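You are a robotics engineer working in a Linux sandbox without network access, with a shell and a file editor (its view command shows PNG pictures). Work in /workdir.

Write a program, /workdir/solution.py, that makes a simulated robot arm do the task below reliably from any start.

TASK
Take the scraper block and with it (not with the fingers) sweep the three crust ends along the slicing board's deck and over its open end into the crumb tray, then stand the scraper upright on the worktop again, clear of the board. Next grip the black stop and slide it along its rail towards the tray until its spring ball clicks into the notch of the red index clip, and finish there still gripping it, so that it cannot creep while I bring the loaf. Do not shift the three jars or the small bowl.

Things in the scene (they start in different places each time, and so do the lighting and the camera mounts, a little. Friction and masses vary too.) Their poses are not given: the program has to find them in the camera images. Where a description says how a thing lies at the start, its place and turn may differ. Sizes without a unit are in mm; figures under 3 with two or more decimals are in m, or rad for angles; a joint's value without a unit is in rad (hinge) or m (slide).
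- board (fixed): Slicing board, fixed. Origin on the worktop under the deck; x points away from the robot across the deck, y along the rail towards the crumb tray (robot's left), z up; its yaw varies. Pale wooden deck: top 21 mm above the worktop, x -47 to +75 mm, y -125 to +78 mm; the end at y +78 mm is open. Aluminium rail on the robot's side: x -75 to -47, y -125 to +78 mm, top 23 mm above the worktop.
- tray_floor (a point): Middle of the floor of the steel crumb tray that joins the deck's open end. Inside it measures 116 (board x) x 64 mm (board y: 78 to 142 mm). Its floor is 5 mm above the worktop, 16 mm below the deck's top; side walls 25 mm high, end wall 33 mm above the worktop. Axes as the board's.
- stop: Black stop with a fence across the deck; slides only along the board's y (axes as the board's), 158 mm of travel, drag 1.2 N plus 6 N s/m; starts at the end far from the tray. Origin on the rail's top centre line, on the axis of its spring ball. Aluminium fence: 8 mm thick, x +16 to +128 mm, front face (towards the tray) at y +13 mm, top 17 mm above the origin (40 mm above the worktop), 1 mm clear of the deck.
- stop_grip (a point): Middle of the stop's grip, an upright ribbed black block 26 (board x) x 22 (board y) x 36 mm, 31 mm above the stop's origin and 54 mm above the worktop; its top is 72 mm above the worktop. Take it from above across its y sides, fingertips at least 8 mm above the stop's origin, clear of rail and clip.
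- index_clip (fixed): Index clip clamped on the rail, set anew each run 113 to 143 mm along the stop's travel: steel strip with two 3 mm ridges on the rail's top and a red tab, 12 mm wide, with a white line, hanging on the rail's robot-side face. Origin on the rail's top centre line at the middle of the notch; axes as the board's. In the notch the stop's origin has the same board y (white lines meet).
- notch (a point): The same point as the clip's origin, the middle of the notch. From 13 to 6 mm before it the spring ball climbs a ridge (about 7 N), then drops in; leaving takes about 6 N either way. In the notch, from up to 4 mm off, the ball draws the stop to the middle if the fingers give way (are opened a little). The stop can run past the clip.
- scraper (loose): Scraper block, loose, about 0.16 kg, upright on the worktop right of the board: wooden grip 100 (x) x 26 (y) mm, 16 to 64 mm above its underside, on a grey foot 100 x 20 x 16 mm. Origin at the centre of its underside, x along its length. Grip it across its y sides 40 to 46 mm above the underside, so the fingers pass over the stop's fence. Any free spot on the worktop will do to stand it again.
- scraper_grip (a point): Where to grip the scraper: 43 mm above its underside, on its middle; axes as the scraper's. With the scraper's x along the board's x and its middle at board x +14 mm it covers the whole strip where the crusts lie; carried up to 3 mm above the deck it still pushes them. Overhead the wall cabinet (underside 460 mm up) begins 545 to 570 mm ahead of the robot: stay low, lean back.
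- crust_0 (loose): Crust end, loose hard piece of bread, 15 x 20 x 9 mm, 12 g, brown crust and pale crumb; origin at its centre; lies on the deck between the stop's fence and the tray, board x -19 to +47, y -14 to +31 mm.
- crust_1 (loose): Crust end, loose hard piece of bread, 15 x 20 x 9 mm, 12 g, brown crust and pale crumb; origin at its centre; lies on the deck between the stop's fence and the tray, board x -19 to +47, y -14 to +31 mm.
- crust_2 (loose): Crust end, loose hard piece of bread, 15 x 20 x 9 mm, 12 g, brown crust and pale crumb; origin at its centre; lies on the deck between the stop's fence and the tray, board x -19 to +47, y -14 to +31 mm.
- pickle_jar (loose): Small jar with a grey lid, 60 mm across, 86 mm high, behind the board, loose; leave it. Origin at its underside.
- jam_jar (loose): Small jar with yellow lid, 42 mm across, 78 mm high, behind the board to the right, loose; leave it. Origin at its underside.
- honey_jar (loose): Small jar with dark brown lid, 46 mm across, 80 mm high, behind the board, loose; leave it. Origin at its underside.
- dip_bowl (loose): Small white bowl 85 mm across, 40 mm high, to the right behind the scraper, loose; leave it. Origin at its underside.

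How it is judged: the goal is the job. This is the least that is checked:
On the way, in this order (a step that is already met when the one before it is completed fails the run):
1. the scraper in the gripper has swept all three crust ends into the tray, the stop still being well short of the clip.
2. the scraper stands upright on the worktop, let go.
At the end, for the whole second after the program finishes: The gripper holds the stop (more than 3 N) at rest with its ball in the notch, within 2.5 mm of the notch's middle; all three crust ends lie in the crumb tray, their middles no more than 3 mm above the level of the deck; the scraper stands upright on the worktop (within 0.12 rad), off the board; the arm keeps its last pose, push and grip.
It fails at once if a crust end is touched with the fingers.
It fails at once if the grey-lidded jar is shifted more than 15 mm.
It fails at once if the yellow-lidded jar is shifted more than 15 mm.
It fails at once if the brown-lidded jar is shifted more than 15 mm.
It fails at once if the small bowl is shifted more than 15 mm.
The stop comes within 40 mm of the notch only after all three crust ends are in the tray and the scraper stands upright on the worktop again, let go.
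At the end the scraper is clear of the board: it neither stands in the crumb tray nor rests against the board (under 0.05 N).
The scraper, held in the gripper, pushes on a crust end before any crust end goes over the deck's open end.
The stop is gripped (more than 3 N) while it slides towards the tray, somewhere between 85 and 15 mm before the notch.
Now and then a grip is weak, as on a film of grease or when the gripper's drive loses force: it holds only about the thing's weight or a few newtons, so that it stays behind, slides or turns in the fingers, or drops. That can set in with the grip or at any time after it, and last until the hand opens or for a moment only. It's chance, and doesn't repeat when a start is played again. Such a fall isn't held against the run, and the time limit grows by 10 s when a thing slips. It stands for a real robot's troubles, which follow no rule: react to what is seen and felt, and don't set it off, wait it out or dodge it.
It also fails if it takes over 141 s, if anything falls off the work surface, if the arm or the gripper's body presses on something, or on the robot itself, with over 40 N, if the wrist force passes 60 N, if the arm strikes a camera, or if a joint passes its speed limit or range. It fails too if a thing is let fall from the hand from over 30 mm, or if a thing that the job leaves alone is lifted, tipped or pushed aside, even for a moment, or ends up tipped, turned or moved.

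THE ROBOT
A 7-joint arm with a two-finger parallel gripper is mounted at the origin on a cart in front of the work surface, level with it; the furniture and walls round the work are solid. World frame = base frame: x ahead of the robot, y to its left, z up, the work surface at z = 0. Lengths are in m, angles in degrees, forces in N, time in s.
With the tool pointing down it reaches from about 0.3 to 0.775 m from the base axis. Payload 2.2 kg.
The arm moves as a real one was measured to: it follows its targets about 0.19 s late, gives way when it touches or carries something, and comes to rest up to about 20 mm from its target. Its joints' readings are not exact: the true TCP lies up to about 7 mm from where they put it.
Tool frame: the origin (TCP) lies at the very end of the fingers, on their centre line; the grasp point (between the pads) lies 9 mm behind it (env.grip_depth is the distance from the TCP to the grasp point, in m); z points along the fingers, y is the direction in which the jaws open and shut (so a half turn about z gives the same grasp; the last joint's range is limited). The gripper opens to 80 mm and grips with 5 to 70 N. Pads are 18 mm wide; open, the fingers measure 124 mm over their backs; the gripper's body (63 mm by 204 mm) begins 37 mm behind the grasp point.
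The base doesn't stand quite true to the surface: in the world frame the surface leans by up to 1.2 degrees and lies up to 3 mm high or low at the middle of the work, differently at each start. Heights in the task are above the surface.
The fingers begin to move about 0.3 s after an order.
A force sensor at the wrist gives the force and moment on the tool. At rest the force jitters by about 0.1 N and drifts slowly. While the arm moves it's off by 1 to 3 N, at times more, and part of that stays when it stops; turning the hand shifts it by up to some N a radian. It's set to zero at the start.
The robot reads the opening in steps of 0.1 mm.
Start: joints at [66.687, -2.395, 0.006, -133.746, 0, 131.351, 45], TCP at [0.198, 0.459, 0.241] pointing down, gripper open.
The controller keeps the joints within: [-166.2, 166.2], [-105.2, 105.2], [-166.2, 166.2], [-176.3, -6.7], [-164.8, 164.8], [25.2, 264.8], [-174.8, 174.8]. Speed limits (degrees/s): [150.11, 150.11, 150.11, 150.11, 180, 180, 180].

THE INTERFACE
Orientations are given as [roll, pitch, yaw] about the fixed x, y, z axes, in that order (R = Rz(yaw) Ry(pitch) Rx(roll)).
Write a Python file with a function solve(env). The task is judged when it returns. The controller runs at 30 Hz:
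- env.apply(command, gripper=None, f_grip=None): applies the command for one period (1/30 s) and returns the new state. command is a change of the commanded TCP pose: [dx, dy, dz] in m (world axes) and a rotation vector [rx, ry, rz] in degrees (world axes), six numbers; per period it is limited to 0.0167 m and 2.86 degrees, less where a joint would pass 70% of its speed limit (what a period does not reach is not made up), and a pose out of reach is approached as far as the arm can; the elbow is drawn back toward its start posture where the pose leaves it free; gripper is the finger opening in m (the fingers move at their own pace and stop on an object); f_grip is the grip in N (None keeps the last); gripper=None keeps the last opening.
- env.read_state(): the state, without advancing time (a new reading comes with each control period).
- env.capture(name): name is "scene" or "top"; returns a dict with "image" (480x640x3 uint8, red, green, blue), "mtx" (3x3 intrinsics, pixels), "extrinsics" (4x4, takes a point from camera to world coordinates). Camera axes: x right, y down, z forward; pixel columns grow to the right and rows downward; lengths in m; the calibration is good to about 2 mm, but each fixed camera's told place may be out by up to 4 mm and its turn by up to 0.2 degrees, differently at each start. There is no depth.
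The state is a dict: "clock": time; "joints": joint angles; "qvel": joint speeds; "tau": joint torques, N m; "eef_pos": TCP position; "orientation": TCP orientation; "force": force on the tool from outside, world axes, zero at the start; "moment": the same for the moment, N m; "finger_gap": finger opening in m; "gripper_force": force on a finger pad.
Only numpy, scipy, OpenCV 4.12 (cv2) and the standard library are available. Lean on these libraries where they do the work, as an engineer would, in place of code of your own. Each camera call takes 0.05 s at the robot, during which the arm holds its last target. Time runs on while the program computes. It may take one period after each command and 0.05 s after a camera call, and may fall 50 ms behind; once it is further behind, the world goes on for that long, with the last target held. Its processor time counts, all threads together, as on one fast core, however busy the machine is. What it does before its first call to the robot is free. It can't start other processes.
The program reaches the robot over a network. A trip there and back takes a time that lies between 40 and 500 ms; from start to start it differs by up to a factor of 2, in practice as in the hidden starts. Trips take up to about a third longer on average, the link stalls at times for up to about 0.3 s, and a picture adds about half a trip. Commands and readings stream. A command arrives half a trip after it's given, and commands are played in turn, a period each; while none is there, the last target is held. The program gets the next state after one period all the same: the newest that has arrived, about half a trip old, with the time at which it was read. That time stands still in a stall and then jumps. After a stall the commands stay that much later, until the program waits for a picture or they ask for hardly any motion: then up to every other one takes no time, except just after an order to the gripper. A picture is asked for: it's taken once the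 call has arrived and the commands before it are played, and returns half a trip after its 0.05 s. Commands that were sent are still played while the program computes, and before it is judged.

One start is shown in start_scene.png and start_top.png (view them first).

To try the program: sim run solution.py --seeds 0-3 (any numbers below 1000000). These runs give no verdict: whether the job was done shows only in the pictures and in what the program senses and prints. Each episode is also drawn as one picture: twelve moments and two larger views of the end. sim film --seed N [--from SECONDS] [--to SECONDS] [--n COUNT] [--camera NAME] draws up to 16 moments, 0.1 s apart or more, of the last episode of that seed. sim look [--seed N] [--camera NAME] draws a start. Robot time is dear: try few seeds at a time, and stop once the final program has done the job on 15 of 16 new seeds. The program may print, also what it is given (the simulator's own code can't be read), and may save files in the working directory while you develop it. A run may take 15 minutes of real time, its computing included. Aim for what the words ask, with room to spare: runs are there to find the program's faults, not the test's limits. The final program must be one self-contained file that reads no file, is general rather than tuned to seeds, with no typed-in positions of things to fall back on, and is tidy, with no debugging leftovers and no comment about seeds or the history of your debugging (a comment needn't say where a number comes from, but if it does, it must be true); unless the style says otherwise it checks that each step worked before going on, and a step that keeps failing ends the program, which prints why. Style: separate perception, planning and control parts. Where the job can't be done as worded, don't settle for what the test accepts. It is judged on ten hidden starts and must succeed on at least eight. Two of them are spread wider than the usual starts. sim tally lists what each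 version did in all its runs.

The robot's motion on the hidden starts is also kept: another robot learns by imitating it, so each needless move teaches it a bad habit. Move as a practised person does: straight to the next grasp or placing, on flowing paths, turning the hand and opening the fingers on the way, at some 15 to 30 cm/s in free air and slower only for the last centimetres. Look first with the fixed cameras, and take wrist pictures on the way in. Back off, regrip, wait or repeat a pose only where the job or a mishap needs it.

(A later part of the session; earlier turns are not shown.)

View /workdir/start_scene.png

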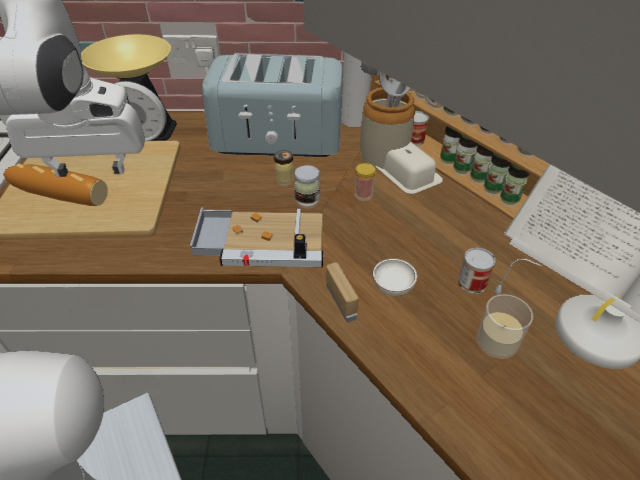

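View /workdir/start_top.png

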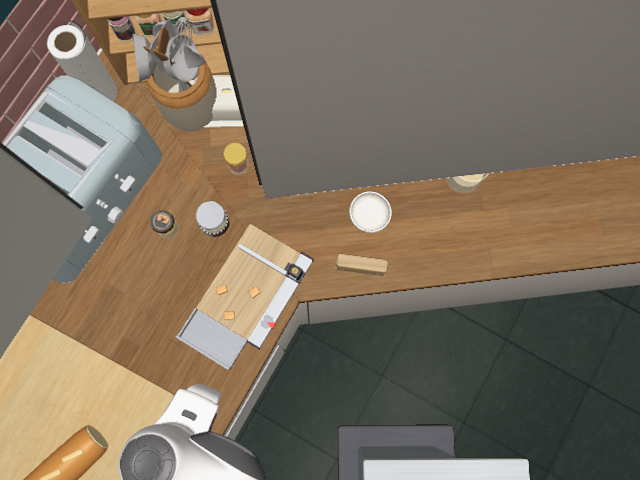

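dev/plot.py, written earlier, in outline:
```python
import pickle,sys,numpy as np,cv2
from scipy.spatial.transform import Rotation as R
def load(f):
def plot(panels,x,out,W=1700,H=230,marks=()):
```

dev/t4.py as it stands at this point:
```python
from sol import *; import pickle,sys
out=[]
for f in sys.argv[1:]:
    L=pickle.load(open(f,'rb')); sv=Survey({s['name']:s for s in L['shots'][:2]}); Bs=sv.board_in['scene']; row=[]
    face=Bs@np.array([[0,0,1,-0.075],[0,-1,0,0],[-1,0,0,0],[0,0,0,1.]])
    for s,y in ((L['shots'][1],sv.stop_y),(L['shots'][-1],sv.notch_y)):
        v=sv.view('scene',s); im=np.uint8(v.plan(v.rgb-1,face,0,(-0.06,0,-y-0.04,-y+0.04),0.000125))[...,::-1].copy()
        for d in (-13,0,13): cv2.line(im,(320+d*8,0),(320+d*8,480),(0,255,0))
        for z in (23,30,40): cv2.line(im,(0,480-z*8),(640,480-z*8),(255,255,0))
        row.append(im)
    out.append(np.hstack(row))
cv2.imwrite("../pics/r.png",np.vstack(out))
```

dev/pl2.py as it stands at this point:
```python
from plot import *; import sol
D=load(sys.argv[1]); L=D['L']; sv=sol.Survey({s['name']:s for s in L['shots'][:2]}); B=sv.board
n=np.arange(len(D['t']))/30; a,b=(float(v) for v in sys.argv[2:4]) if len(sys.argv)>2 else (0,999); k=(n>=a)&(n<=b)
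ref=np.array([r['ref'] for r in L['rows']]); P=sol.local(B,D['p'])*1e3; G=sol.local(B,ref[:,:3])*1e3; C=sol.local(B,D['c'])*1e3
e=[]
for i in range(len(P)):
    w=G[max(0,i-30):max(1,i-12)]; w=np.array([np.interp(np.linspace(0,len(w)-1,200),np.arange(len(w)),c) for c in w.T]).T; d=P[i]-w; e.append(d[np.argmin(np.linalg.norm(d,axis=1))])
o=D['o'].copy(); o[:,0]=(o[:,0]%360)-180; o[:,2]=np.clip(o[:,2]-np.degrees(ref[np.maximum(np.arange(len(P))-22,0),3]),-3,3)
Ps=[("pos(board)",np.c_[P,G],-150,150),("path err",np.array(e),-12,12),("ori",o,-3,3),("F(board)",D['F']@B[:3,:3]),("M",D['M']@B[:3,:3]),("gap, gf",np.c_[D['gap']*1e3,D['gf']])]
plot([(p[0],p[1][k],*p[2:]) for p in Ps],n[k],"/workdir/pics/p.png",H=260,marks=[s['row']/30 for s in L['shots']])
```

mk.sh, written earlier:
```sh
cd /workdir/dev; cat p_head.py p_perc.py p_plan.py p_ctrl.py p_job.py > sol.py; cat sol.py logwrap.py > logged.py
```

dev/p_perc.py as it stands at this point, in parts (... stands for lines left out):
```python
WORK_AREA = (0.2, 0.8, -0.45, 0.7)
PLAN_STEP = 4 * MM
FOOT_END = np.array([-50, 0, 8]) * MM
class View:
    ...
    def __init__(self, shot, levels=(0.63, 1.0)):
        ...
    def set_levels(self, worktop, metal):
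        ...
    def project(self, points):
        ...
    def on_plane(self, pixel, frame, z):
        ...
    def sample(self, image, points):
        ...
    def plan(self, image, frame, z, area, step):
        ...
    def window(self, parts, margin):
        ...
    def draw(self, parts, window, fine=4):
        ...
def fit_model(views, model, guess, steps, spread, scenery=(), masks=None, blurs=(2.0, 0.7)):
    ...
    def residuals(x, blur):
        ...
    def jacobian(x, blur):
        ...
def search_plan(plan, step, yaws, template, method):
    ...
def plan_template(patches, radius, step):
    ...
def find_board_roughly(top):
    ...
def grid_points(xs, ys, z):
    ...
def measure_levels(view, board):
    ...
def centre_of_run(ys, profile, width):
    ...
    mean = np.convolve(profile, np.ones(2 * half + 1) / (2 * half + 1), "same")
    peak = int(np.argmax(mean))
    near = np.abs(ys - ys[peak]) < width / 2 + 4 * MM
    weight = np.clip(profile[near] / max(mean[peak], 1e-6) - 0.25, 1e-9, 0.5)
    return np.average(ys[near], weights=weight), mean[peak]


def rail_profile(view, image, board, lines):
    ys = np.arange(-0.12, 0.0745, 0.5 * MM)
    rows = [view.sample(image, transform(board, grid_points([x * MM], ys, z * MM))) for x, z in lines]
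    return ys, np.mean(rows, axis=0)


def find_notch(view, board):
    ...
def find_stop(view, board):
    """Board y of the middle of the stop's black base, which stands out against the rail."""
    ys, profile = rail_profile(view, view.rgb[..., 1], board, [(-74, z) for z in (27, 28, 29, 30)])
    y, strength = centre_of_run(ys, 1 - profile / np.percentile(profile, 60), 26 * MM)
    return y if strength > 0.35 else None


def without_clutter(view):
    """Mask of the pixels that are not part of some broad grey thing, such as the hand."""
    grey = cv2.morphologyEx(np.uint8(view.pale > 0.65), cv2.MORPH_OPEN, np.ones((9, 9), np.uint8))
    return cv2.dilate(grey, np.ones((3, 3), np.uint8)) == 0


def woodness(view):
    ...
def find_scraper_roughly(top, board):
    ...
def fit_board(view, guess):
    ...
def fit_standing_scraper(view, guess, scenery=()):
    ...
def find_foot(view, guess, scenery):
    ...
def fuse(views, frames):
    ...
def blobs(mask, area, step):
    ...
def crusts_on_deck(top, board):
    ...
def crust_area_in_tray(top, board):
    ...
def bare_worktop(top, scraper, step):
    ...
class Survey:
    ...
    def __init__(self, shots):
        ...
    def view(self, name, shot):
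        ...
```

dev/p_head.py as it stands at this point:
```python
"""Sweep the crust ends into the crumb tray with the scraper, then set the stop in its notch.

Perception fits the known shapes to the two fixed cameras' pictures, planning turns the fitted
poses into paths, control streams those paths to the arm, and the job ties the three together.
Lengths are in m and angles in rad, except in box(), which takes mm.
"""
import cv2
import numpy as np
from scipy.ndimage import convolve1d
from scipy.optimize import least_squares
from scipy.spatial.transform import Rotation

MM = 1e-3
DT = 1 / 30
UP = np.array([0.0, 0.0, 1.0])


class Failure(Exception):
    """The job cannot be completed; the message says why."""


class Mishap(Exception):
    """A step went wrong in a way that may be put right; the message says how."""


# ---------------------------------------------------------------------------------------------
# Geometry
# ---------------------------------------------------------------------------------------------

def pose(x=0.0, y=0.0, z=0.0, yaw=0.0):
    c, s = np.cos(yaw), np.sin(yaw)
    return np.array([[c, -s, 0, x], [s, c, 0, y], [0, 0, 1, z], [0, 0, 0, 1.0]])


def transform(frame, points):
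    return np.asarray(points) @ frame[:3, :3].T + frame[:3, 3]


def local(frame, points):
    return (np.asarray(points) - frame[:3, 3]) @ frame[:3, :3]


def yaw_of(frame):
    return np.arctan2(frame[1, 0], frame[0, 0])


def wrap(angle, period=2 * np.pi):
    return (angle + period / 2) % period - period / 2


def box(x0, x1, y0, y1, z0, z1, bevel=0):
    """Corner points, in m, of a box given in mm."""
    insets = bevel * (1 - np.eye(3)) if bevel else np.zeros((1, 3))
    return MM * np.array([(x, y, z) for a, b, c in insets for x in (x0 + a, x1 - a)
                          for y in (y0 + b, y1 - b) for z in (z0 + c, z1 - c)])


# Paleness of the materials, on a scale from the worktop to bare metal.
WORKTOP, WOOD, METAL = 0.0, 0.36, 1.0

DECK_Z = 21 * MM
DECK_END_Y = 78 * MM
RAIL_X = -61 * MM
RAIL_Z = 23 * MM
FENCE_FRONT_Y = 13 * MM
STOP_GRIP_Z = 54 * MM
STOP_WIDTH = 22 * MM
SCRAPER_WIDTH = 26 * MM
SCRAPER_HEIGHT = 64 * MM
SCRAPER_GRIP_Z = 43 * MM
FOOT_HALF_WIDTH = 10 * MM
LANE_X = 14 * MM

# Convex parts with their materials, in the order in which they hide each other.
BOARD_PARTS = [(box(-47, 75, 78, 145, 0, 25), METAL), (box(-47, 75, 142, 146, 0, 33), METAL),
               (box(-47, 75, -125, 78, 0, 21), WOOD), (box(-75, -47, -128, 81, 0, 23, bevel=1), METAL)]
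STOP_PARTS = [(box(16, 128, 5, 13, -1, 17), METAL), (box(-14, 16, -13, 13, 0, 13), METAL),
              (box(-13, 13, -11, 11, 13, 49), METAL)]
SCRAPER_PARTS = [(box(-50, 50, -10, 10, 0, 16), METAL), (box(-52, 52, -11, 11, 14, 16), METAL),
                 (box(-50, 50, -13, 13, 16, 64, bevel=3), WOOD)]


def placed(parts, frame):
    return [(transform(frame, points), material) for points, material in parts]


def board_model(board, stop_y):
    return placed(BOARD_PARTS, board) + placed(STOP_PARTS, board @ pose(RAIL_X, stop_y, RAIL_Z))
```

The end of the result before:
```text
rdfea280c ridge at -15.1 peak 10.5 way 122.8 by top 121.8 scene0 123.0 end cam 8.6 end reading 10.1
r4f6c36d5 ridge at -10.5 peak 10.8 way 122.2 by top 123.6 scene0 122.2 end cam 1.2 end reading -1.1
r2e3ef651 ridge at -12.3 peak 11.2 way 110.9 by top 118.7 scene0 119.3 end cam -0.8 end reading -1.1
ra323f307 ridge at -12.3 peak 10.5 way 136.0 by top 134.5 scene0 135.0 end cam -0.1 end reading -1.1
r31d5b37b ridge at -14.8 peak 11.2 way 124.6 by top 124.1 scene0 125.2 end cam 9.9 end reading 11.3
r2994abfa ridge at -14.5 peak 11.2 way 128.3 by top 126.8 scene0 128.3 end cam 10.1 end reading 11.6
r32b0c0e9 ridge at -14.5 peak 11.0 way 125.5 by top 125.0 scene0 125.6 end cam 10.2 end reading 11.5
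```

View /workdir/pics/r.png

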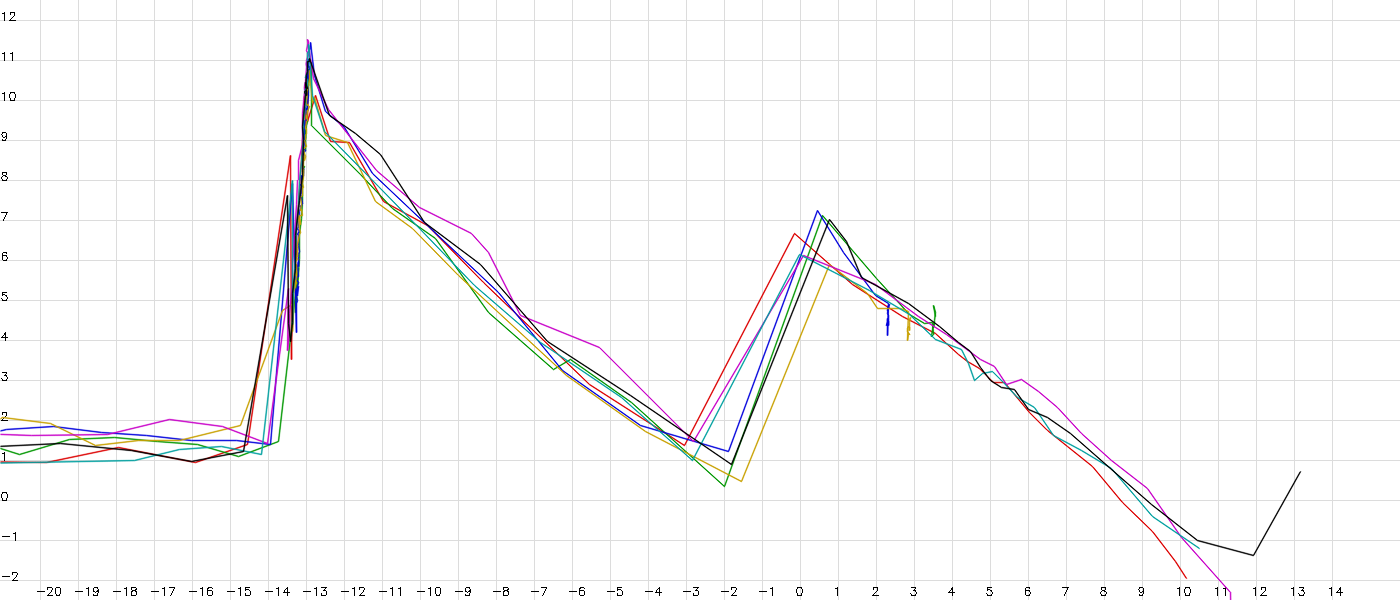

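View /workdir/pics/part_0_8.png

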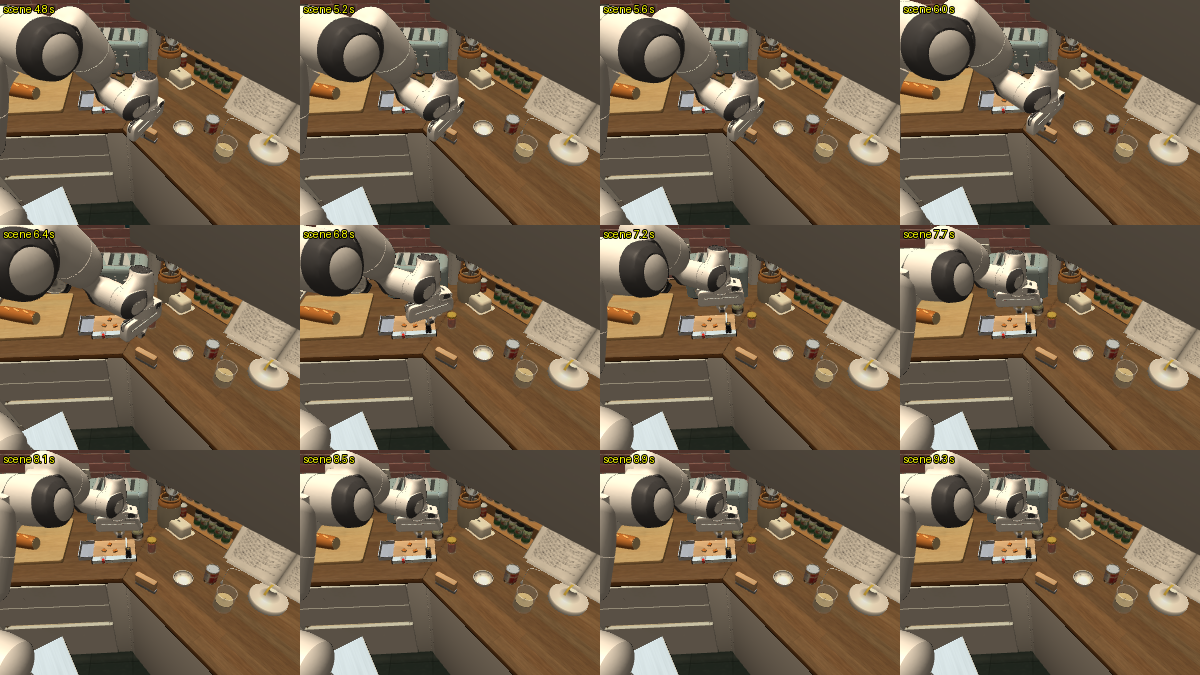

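```bash
cd /workdir/dev; cat > ridge.py <<'E'
import numpy as np,pickle
from scipy.optimize import least_squares
np.set_printoptions(precision=2,suppress=True,linewidth=170)
RY=[-13.45,-12.95,-12.4,-10,-6.3,-2,-0.9,-0.5,2,5,9,12,12.5]; RF=np.array([0,9.7,8.3,5.6,2.0,-0.9,-1.5,6.0,3.8,1.8,-1.4,-3,0])
def sim(U,y0,m,c,k,f,tau,scale=1,h=1/600,sub=20,drag=1.25):
    """U: ticks x N commands (mm); vectorised over N"""
    y=np.array(y0,float)+0*U[0]; v=0*y; u=U[0].copy(); out=[]; prev=U[0]
    for Uk in U:
        for j in range(sub):
            u+=(prev+(Uk-prev)*(j+1)/sub-u)*h/np.maximum(tau,h)
            Rf=np.interp(y,RY,RF,0,0)*scale; fr=np.where((y>-13.4)&(y<12.3),1.0,0)*scale
            F=k*(u-y)-c*v*1e-3-(Rf-fr); fc=f+drag+fr
            vn=v+F/m*1e3*h; d=fc/m*1e3*h; v=np.sign(vn)*np.maximum(np.abs(vn)-d,0); y=y+v*h
        prev=Uk; out.append(y)
    return np.array(out)
if __name__=="__main__":
    runs=pickle.load(open("ridge.pkl","rb")); n=len(runs); N=max(len(r['C']) for r in runs)
    for r in runs: print("k from stall",np.polyfit(np.interp(np.arange(len(r['C']))-19,np.arange(len(r['C'])),r['C'])[(r['F']>5.5)&(r['P']<-12.8)&(r['P']>-13.3)],r['F'][(r['F']>5.5)&(r['P']<-12.8)&(r['P']>-13.3)],1))
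    def model(x):
        U=np.column_stack([np.interp(np.arange(N)/30-T,np.arange(len(r['C']))/30,r['C']) for r,T in zip(runs,x[5:5+n])])+x[5+n:5+2*n]
        return sim(U,[r['P'][0] for r in runs],*x[:5],h=1/300,sub=10)
    def res(x):
        Y=model(x); o=[]
        for i,r in enumerate(runs):
            e=np.interp(r['t'],np.arange(N)/30,Y[:,i])-r['P']; o.append(e[r['P']<-12.7] if STAGE==0 else e)
        return np.concatenate(o)
    x=np.r_[5,55,0.47,0.5,0.03,[0.45]*n,[0]*n]
    for STAGE in (0,1):
        s=least_squares(res,x,loss='soft_l1',x_scale=np.r_[1,10,.05,.3,.02,[.05]*n,[1]*n],diff_step=None,jac=lambda x:np.column_stack([(res(x+d)-res(x-d))/2/d.sum() for d in np.diag(np.r_[.2,2,.005,.05,.004,[.01]*n,[.2]*n])]),max_nfev=14); x=s.x; print(x,np.std(s.fun),np.median(np.abs(s.fun)))
    Y=model(x); np.save("ridge_x",x)
    from plot import plot
    plot([(str(i),np.c_[np.interp(np.arange(N)/30,r['t'],r['P']),Y[:,i]],-60,15) for i,r in enumerate(runs)],np.arange(N)/30,"../pics/p.png",H=200)
E
time python3 ridge.py
```

View /workdir/pics/p.png

```text
k from stall [0.26 7.98]
k from stall [0.47 5.14]
k from stall [0.58 4.8 ]
k from stall [0.51 5.71]
k from stall [0.22 8.83]
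k from stall [0.5  5.14]
k from stall [0.68 2.95]
[ 4.68 51.06  0.37  1.02  0.03  0.41  0.6   0.55  0.47  0.35  0.63  0.64  2.66  0.43 -1.26  0.95  1.32 -0.61 -2.59] 0.641009840865198 0.11686030159173733
[ 4.54 60.01  0.53  1.85  0.03  0.41  0.62  0.6   0.5   0.37  0.66  0.69 -0.05 -0.25 -0.25  0.52 -0.71 -0.66 -0.77] 0.7471290148665745 0.2681822345003768

real	0m33.923s
user	0m40.163s
sys	0m0.062s
```

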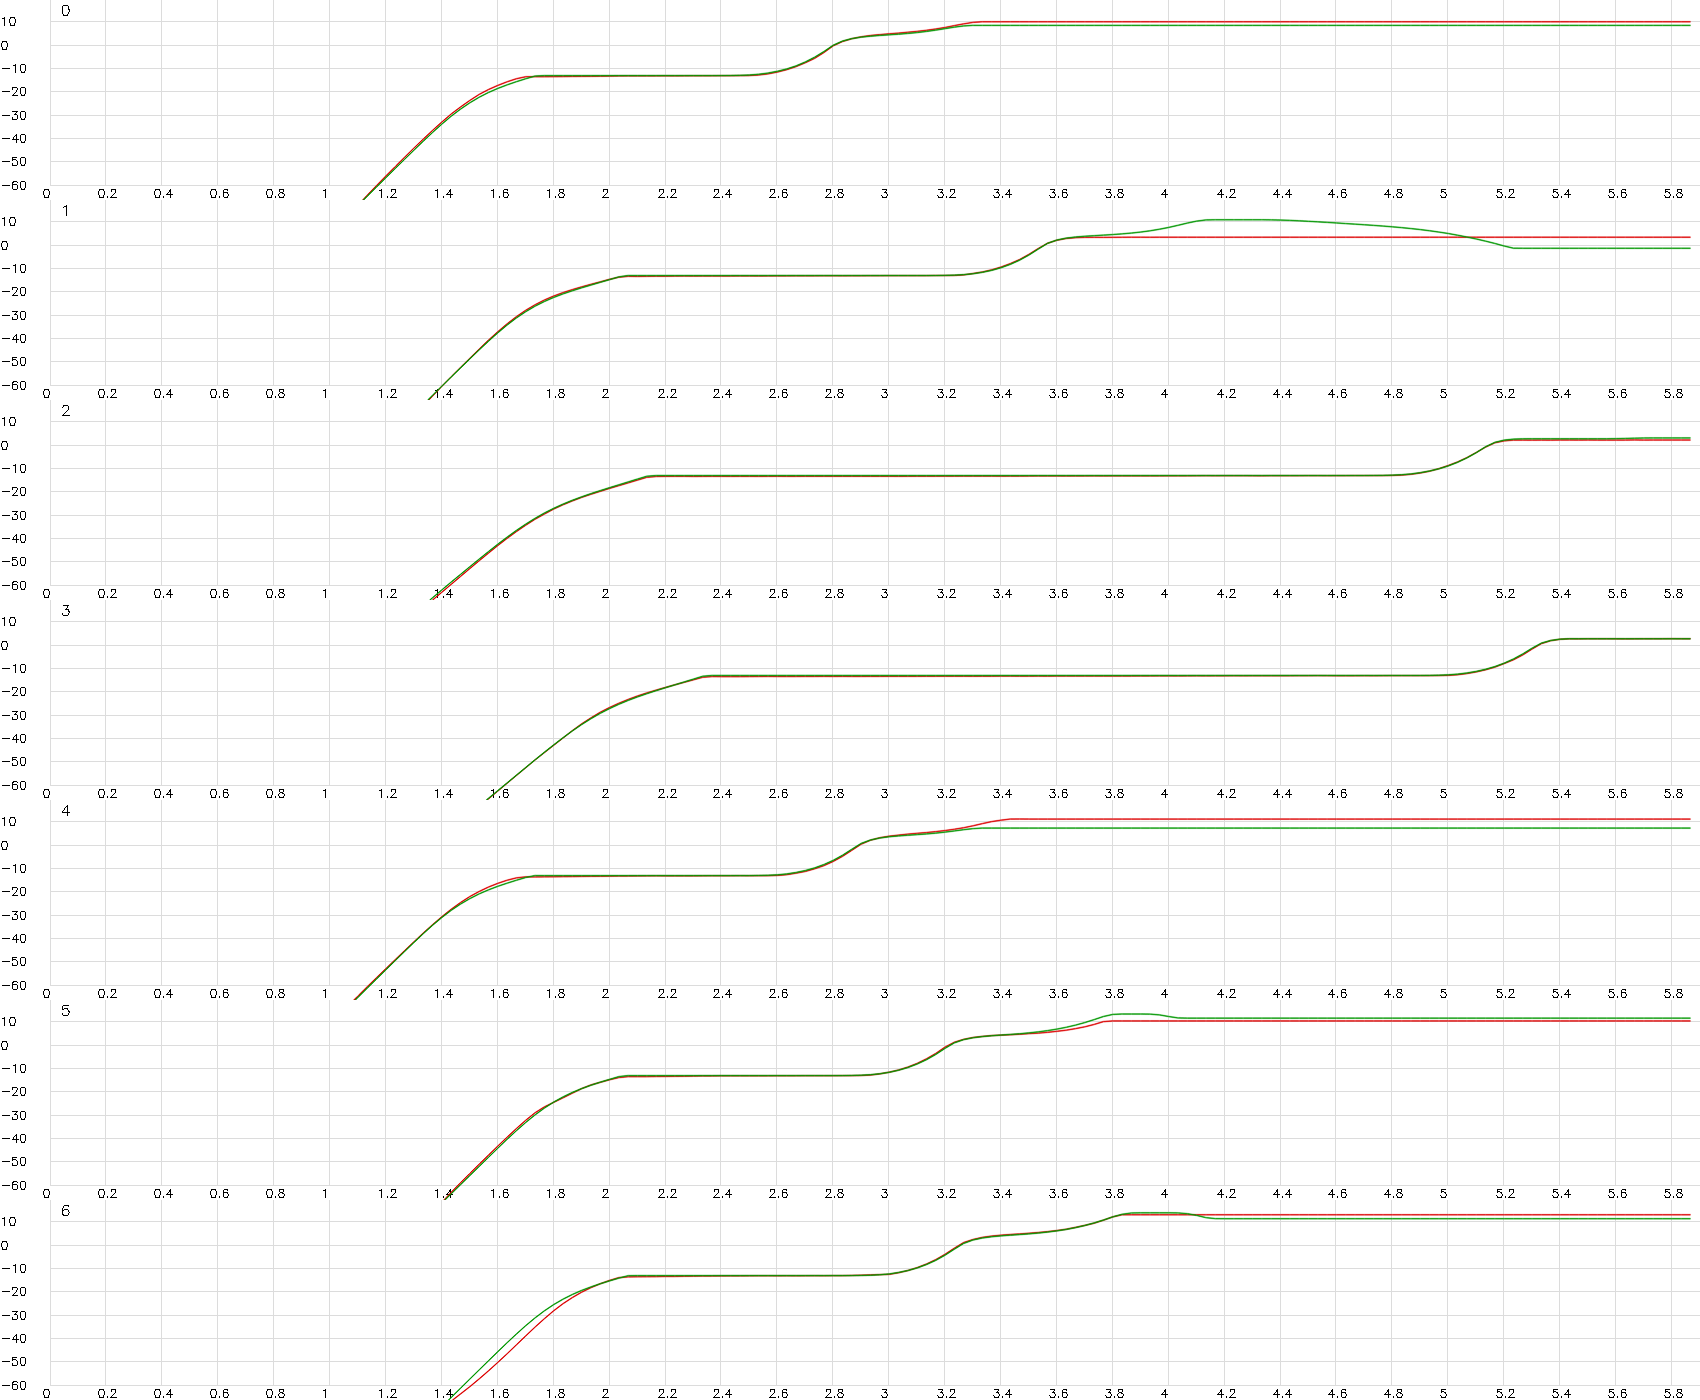

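```bash
cd /workdir/dev; cat > ridge2.py <<'E'
from ridge import *
from scipy.ndimage import convolve1d
import itertools
rng=np.random.default_rng(0); n=120; u=lambda a:rng.uniform(-a,a,n)
par=(4.54*(1+u(.15)),60*(1+u(.12)),0.53*(1+u(.08)),1.85+u(.5),0.035+u(.025)); sc=1+u(.15); off=u(2.5)
def prof(pts,blend,N=75):
    t=[0]
    for (a,_),(b,v) in zip(pts,pts[1:]): t.append(t[-1]+(abs(b-a)/v if v>5 else v))
    h=round(blend*15); raw=np.interp(np.arange(-h,N-h)/30,t,[p for p,_ in pts]); w=np.hanning(2*h+3)[1:-1]
    return convolve1d(raw,w/w.sum(),mode='nearest')
def ev(cands,y0,offs=1):
    U=np.concatenate([p[:,None]+offs*off for _,p in cands],1); T=lambda a:np.tile(a,len(cands))
    Y=sim(U,y0,*map(T,par),scale=T(sc),h=1/300,sub=10); y=Y[-1].reshape(len(cands),n)+0.75
    r=sorted(zip((np.abs(y)<1.5).mean(1),(y<-5).mean(1),(y>5).mean(1),Y.max(0).reshape(len(cands),n).mean(1),[c for c,_ in cands]),key=lambda a:-a[0])
    for a in r[:12]: print(np.array(a[:4]),a[4])
if __name__=="__main__":
    print("A"); ev([((v,p,T,e),prof([(-110,0),(p,v),(p,T),(e,150)],0.2)) for v in(80,110,140,170) for p in range(6,26,2) for T in(0,.05,.1,.2) for e in (0,4)],-115)
    print("B"); ev([((p,v,T,e),prof([(2,0),(2,0.5),(p,v),(p,T),(e,v)],0.13)) for v in(120,200,300) for p in range(14,34,2) for T in(0,.05,.1,.15,.2) for e in (0,4)],-13.3,0.6)
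E
time python3 ridge2.py
```

```text
A
[ 0.73  0.07  0.   -1.1 ] (170, 14, 0, 4)
[ 0.72  0.01  0.   -0.31] (170, 8, 0.2, 4)
[ 0.72  0.07  0.   -0.99] (140, 10, 0.1, 4)
[ 0.72  0.03  0.   -0.94] (140, 12, 0.05, 4)
[ 0.71  0.01  0.   -0.21] (140, 16, 0, 4)
[ 0.71  0.01  0.   -0.4 ] (170, 10, 0.1, 4)
[ 0.71  0.01  0.   -0.49] (170, 12, 0.05, 4)
[ 0.7   0.08  0.   -1.03] (140, 8, 0.2, 4)
[ 0.7   0.28  0.   -2.48] (170, 8, 0.05, 4)
[ 0.69  0.23  0.   -2.21] (110, 14, 0, 4)
[ 0.69  0.28  0.   -2.43] (140, 8, 0.1, 4)
[ 0.69  0.24  0.   -2.23] (140, 10, 0.05, 4)
B
[ 0.69  0.2   0.   -1.86] (30, 300, 0, 4)
[ 0.64  0.33  0.   -3.62] (22, 300, 0.05, 4)
[ 0.64  0.19  0.   -1.7 ] (24, 300, 0.05, 4)
[ 0.62  0.33  0.   -3.63] (20, 200, 0.05, 4)
[ 0.62  0.34  0.   -3.92] (24, 200, 0, 4)
[ 0.62  0.36  0.   -4.15] (18, 300, 0.1, 4)
[ 0.61  0.2   0.   -1.72] (26, 200, 0, 4)
[ 0.61  0.37  0.   -4.17] (28, 300, 0, 4)
[ 0.6   0.28  0.   -3.16] (18, 120, 0.05, 4)
[ 0.6   0.35  0.   -4.15] (20, 120, 0, 4)
[ 0.59  0.31  0.   -3.67] (16, 300, 0.15, 4)
[ 0.58  0.12  0.   -1.13] (32, 300, 0, 0)

real	0m1.392s
user	0m1.716s
sys	0m0.167s
```

```bash
cd /workdir/dev; cat > ridge3.py <<'E'
from ridge2 import *
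import ridge, ridge2
for name,RYv in (("as logged",ridge.RY),("sensor lag removed",[-13.45,-12.95,-12.5,-10.6,-7.5,-3.6,-0.9,-0.5,1.8,5,9,12,12.5])):
    ridge.RY=RYv; print(name)
    print("A"); ev([((v,p,T,e,b),prof([(-110,0),(p,v),(p,T),(e,150),(e,0.3),(b,100),(b,0.2),(0,100)],0.2,90)) for v in(100,125,150) for p in range(8,22,2) for T in(0,.1,.2) for e in (6,8,10) for b in (0,-4,-7)],-115)
    print("A plain"); ev([((v,p,b),prof([(-110,0),(p,v),(p,0.35),(b,100),(b,0.2),(0,100)],0.2,90)) for v in(80,100,125,150) for p in range(6,16,1) for b in (0,-4,-7)],-115)
    print("B"); ev([((p,v,T,e,b),prof([(2,0),(2,0.5),(p,v),(p,T),(e,v),(e,0.3),(b,100),(b,0.2),(0,100)],0.13)) for v in(120,200) for p in range(14,34,2) for T in(0,.05,.1,.15) for e in (6,8,10) for b in (-7,)],-13.3)
E
time python3 ridge3.py; python3 t4.py ../data/r4f6c36d5.pkl ../data/rdfea280c.pkl ../data/r2994abfa.pkl
```

View /workdir/pics/r.png

```text
as logged
A
[1.   0.   0.   1.16] (100, 12, 0.1, 10, -7)
[1.   0.   0.   1.24] (100, 16, 0, 10, -7)
[1.   0.   0.   0.97] (125, 10, 0.1, 10, -7)
[1.   0.   0.   0.74] (125, 10, 0.2, 8, -7)
[1.   0.   0.   0.97] (125, 10, 0.2, 10, -7)
[1.   0.   0.   0.96] (125, 12, 0, 10, -7)
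[1.   0.   0.   0.86] (125, 12, 0.1, 8, -7)
[1.   0.   0.   1.11] (125, 14, 0, 10, -7)
[1.   0.   0.   0.72] (125, 16, 0, 8, -7)
[1. 0. 0. 1.] (125, 18, 0, 6, -7)
[1.   0.   0.   1.14] (150, 8, 0, 10, -7)
[1.   0.   0.   0.92] (150, 8, 0.1, 10, -7)
A plain
[1.   0.   0.   1.38] (100, 11, -7)
[1.   0.   0.   0.95] (125, 10, -7)
[1.   0.   0.   1.16] (150, 10, -7)
[0.99 0.   0.   1.53] (125, 11, -7)
[0.99 0.   0.   0.63] (150, 9, -7)
[0.98 0.   0.   1.77] (150, 11, -7)
[0.97 0.   0.01 2.16] (100, 12, -7)
[0.97 0.01 0.   0.37] (125, 9, -7)
[0.96 0.01 0.   0.02] (150, 8, -4)
[0.96 0.01 0.   0.02] (150, 8, -7)
[0.95 0.02 0.   0.57] (100, 10, -7)
[0.95 0.01 0.   0.37] (125, 9, -4)
B
[0.88 0.05 0.01 1.5 ] (22, 200, 0.05, 10, -7)
[0.88 0.06 0.   1.05] (26, 200, 0, 10, -7)
[0.88 0.06 0.   1.19] (28, 200, 0, 6, -7)
[0.88 0.06 0.   1.29] (20, 200, 0.1, 8, -7)
[0.88 0.02 0.   2.  ] (28, 200, 0, 8, -7)
[0.87 0.08 0.   0.79] (20, 120, 0.05, 8, -7)
[0.87 0.09 0.   0.26] (22, 200, 0.05, 8, -7)
[0.87 0.05 0.   1.52] (24, 200, 0.05, 6, -7)
[0.86 0.06 0.01 1.18] (22, 120, 0, 10, -7)
[0.86 0.02 0.   2.28] (24, 200, 0.05, 8, -7)
[ 0.86  0.11  0.   -0.17] (26, 200, 0, 8, -7)
[0.85 0.06 0.02 1.81] (20, 120, 0.05, 10, -7)
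sensor lag removed
A
[1.   0.   0.   1.22] (100, 8, 0, 10, -7)
[1.   0.   0.   1.09] (100, 8, 0.1, 10, -7)
[1.   0.   0.   1.24] (100, 10, 0, 10, -7)
[1.   0.   0.   0.69] (100, 10, 0.1, 8, -7)
[1.   0.   0.   1.28] (100, 10, 0.1, 10, -7)
[1.   0.   0.   0.93] (100, 10, 0.2, 6, -7)
[1.   0.   0.   1.09] (100, 10, 0.2, 8, -7)
[1.   0.   0.   1.28] (100, 10, 0.2, 10, -7)
[1.   0.   0.   1.26] (100, 12, 0, 10, -7)
[1.   0.   0.   0.87] (100, 12, 0.1, 6, -7)
[1.   0.   0.   1.22] (100, 12, 0.1, 8, -7)
[1.  0.  0.  0.7] (100, 14, 0, 8, -7)
A plain
[1.   0.   0.   1.27] (100, 10, -7)
[1.   0.   0.   0.89] (125, 9, -7)
[1.  0.  0.  1.4] (125, 10, -7)
[1.  0.  0.  0.6] (150, 8, -7)
[1.   0.   0.   1.07] (150, 9, -7)
[0.99 0.   0.   0.72] (100, 9, -7)
[0.99 0.   0.   1.87] (100, 11, -7)
[0.99 0.   0.   0.43] (125, 8, -7)
[0.99 0.   0.   1.65] (150, 10, -7)
[0.98 0.   0.   2.05] (125, 11, -7)
[0.98 0.   0.   0.12] (150, 7, -4)
[0.98 0.   0.   0.12] (150, 7, -7)
B
[0.93 0.05 0.   1.37] (22, 200, 0.05, 8, -7)
[0.91 0.06 0.   1.28] (22, 120, 0, 8, -7)
[0.91 0.05 0.   0.98] (26, 200, 0, 8, -7)
[0.9  0.09 0.   0.41] (22, 200, 0.05, 6, -7)
[0.9  0.09 0.   0.02] (26, 200, 0, 6, -7)
[0.89 0.06 0.   1.38] (20, 120, 0.05, 6, -7)
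[0.89 0.02 0.   2.26] (28, 200, 0, 6, -7)
[0.88 0.09 0.   0.5 ] (22, 120, 0, 6, -7)
[0.88 0.05 0.   1.6 ] (20, 200, 0.1, 6, -7)
[0.88 0.03 0.01 2.16] (26, 200, 0, 10, -7)
[0.88 0.1  0.   0.71] (20, 200, 0.05, 10, -7)
[0.88 0.1  0.   0.57] (24, 200, 0, 10, -7)

real	0m3.859s
user	0m4.046s
sys	0m0.348s
```

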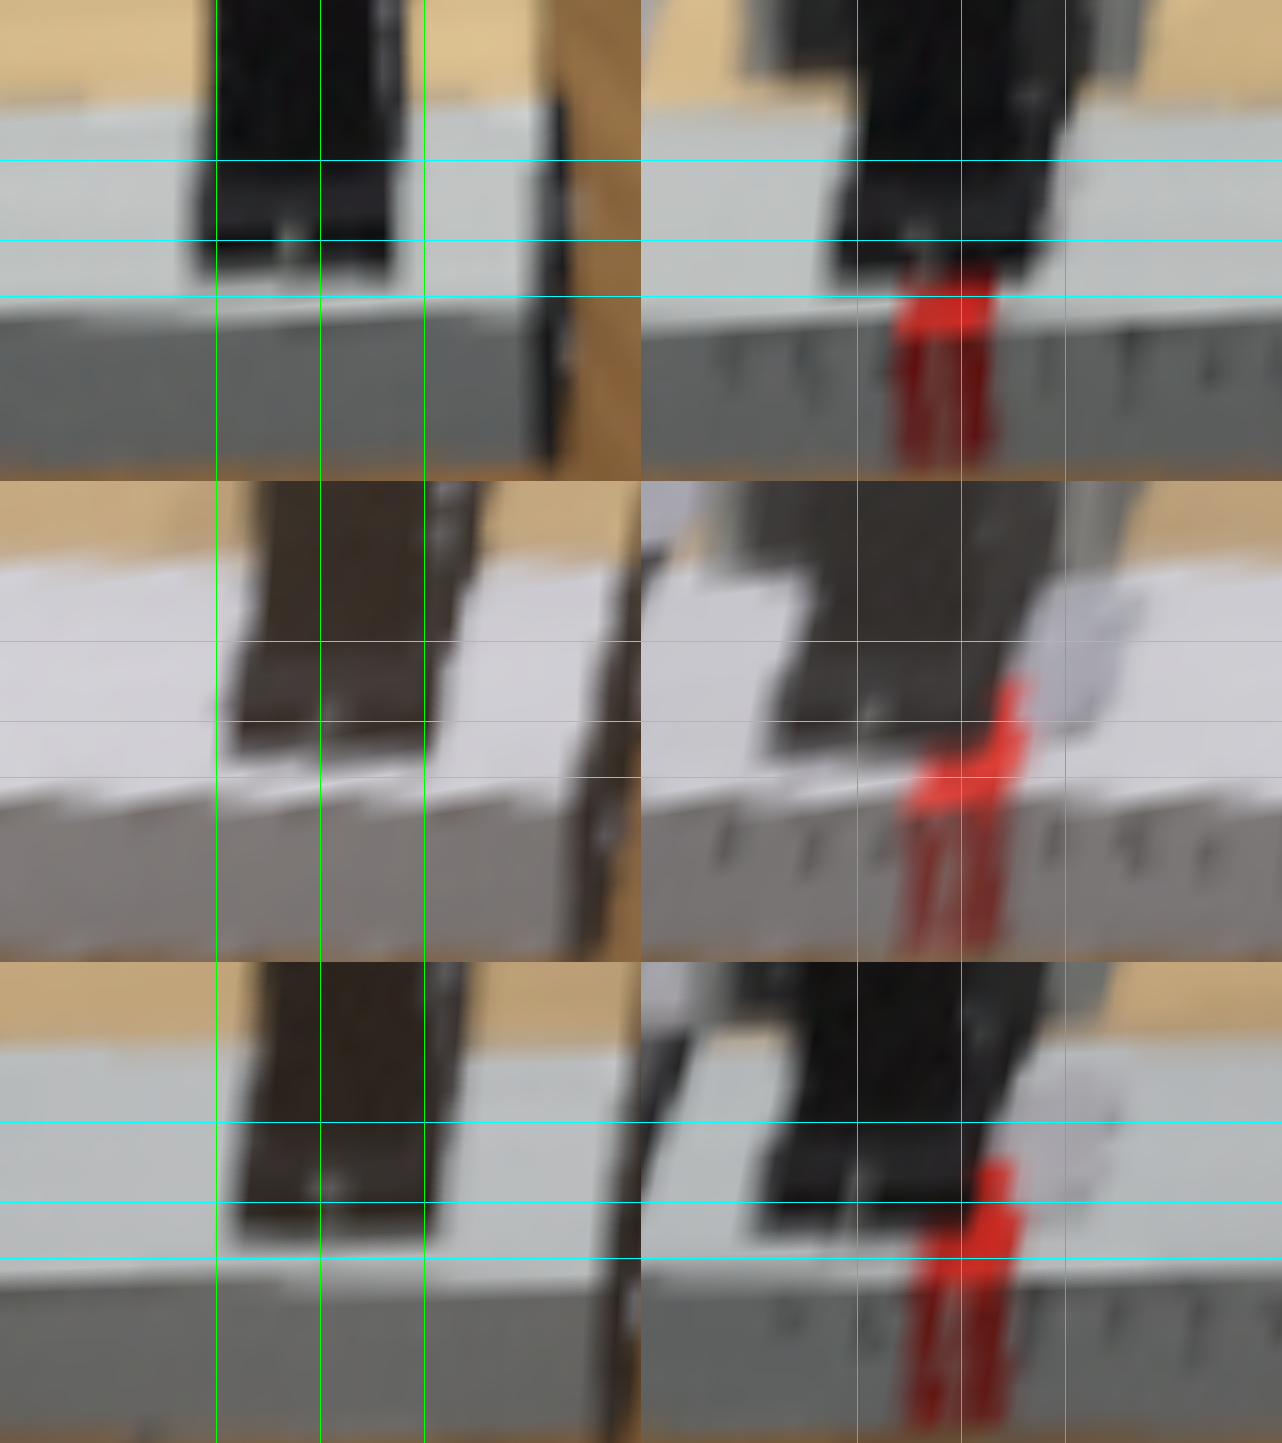

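```bash
cd /workdir/dev; python3 - <<'E'
s=open('p_perc.py').read()
a=s.index("def rail_profile"); b=s.index("def without_clutter")
s=s[:a]+'''def rail_face(view, image, board, heights):
    """Board ys, and rows of the image along them at these heights (mm) on the rail's near face."""
    ys = np.arange(-0.12, 0.0745, 0.25 * MM)
    return ys, np.array([view.sample(image, transform(board, grid_points([-75 * MM], ys, z * MM)))
                         for z in heights])


def find_notch(view, board):
    """Board y of the middle of the clip's red tab, or None if it is not in sight."""
    ys, rows = rail_face(view, 1 - view.rgb[..., 1] / view.rgb[..., 0], board, range(8, 21, 2))
    red = rows.mean(0) - np.median(rows)
    y, strength = centre_of_run(ys, red, 12 * MM)
    return y if strength > 0.12 else None


def find_stop(scene, board):
    """Board y of the stop, or None if it is not in sight. It is taken from the tray-side edge of
    the black base against the bright rail; the other edge merges with the base's side."""
    ys, rows = rail_face(scene, scene.rgb[..., 0], board, range(26, 33))
    dark = 1 - rows / np.percentile(rows, 60)
    y, strength = centre_of_run(ys, dark.mean(0), 2 * STOP_BASE_EDGE)
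    if strength < 0.35:
        return None
    edges = y + np.sum(np.cumprod(dark[:, ys > y] > dark.max() / 2, axis=1), axis=1) * (ys[1] - ys[0])
    return np.percentile(edges, 75) - STOP_BASE_EDGE


'''+s[b:]
open('p_perc.py','w').write(s)
s=open('p_head.py').read()
s=s.replace("STOP_GRIP_Z = 54 * MM\n","STOP_BASE_EDGE = 12.5 * MM\n")
open('p_head.py','w').write(s)
E
sh mk.sh; python3 a8.py | awk '{w=$8; r=$4; printf "%s ridge(scene) %.1f ridge(top) %.1f  cam-mech %.1f\n",$1,r,r+$13-$11,$16-($19+1.1)}'
python3 a6.py ../data/{rdfea280c,r4f6c36d5,r31d5b37b,r2994abfa,r32b0c0e9}.pkl; python3 pl2.py ../data/r2994abfa.pkl
```

View /workdir/pics/p.png

```text
rdfea280c ridge(scene) -15.6 ridge(top) -13.9  cam-mech -0.4
r4f6c36d5 ridge(scene) -11.2 ridge(top) -11.6  cam-mech 1.6
r2e3ef651 ridge(scene) -12.9 ridge(top) -11.8  cam-mech -0.5
ra323f307 ridge(scene) -12.8 ridge(top) -11.9  cam-mech 0.3
r31d5b37b ridge(scene) -14.8 ridge(top) -13.2  cam-mech -0.4
r2994abfa ridge(scene) -15.1 ridge(top) -13.1  cam-mech -0.2
r32b0c0e9 ridge(scene) -14.6 ridge(top) -13.8  cam-mech -0.1
14 1.0941107660229046 1.0146793903879585
[[-0.12 -0.01  0.14 -0.09  0.03 -0.04  0.15]
 [-0.15 -0.1  -0.25  0.11  0.21  0.03 -0.33]]
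21 1.0941107660229046 0.8993823045392976
[[-0.19 -0.01  0.24 -0.07 -0.05 -0.02  0.12]
 [-0.09 -0.45 -0.42  0.18  0.14 -0.05 -0.27]
 [ 0.71  2.46  5.18 -0.14 -0.92  0.4   0.6 ]]
28 1.0941107660229046 0.827344465452024
[[-0.22 -0.17  0.14 -0.04 -0.07 -0.01  0.05]
 [-0.11 -0.34 -0.22  0.14  0.15 -0.02 -0.19]
 [ 1.11  2.22  3.48 -0.08 -0.71  0.29  0.39]
 [ 0.67  0.38  0.5  -0.19  0.03 -0.16  0.24]]
```

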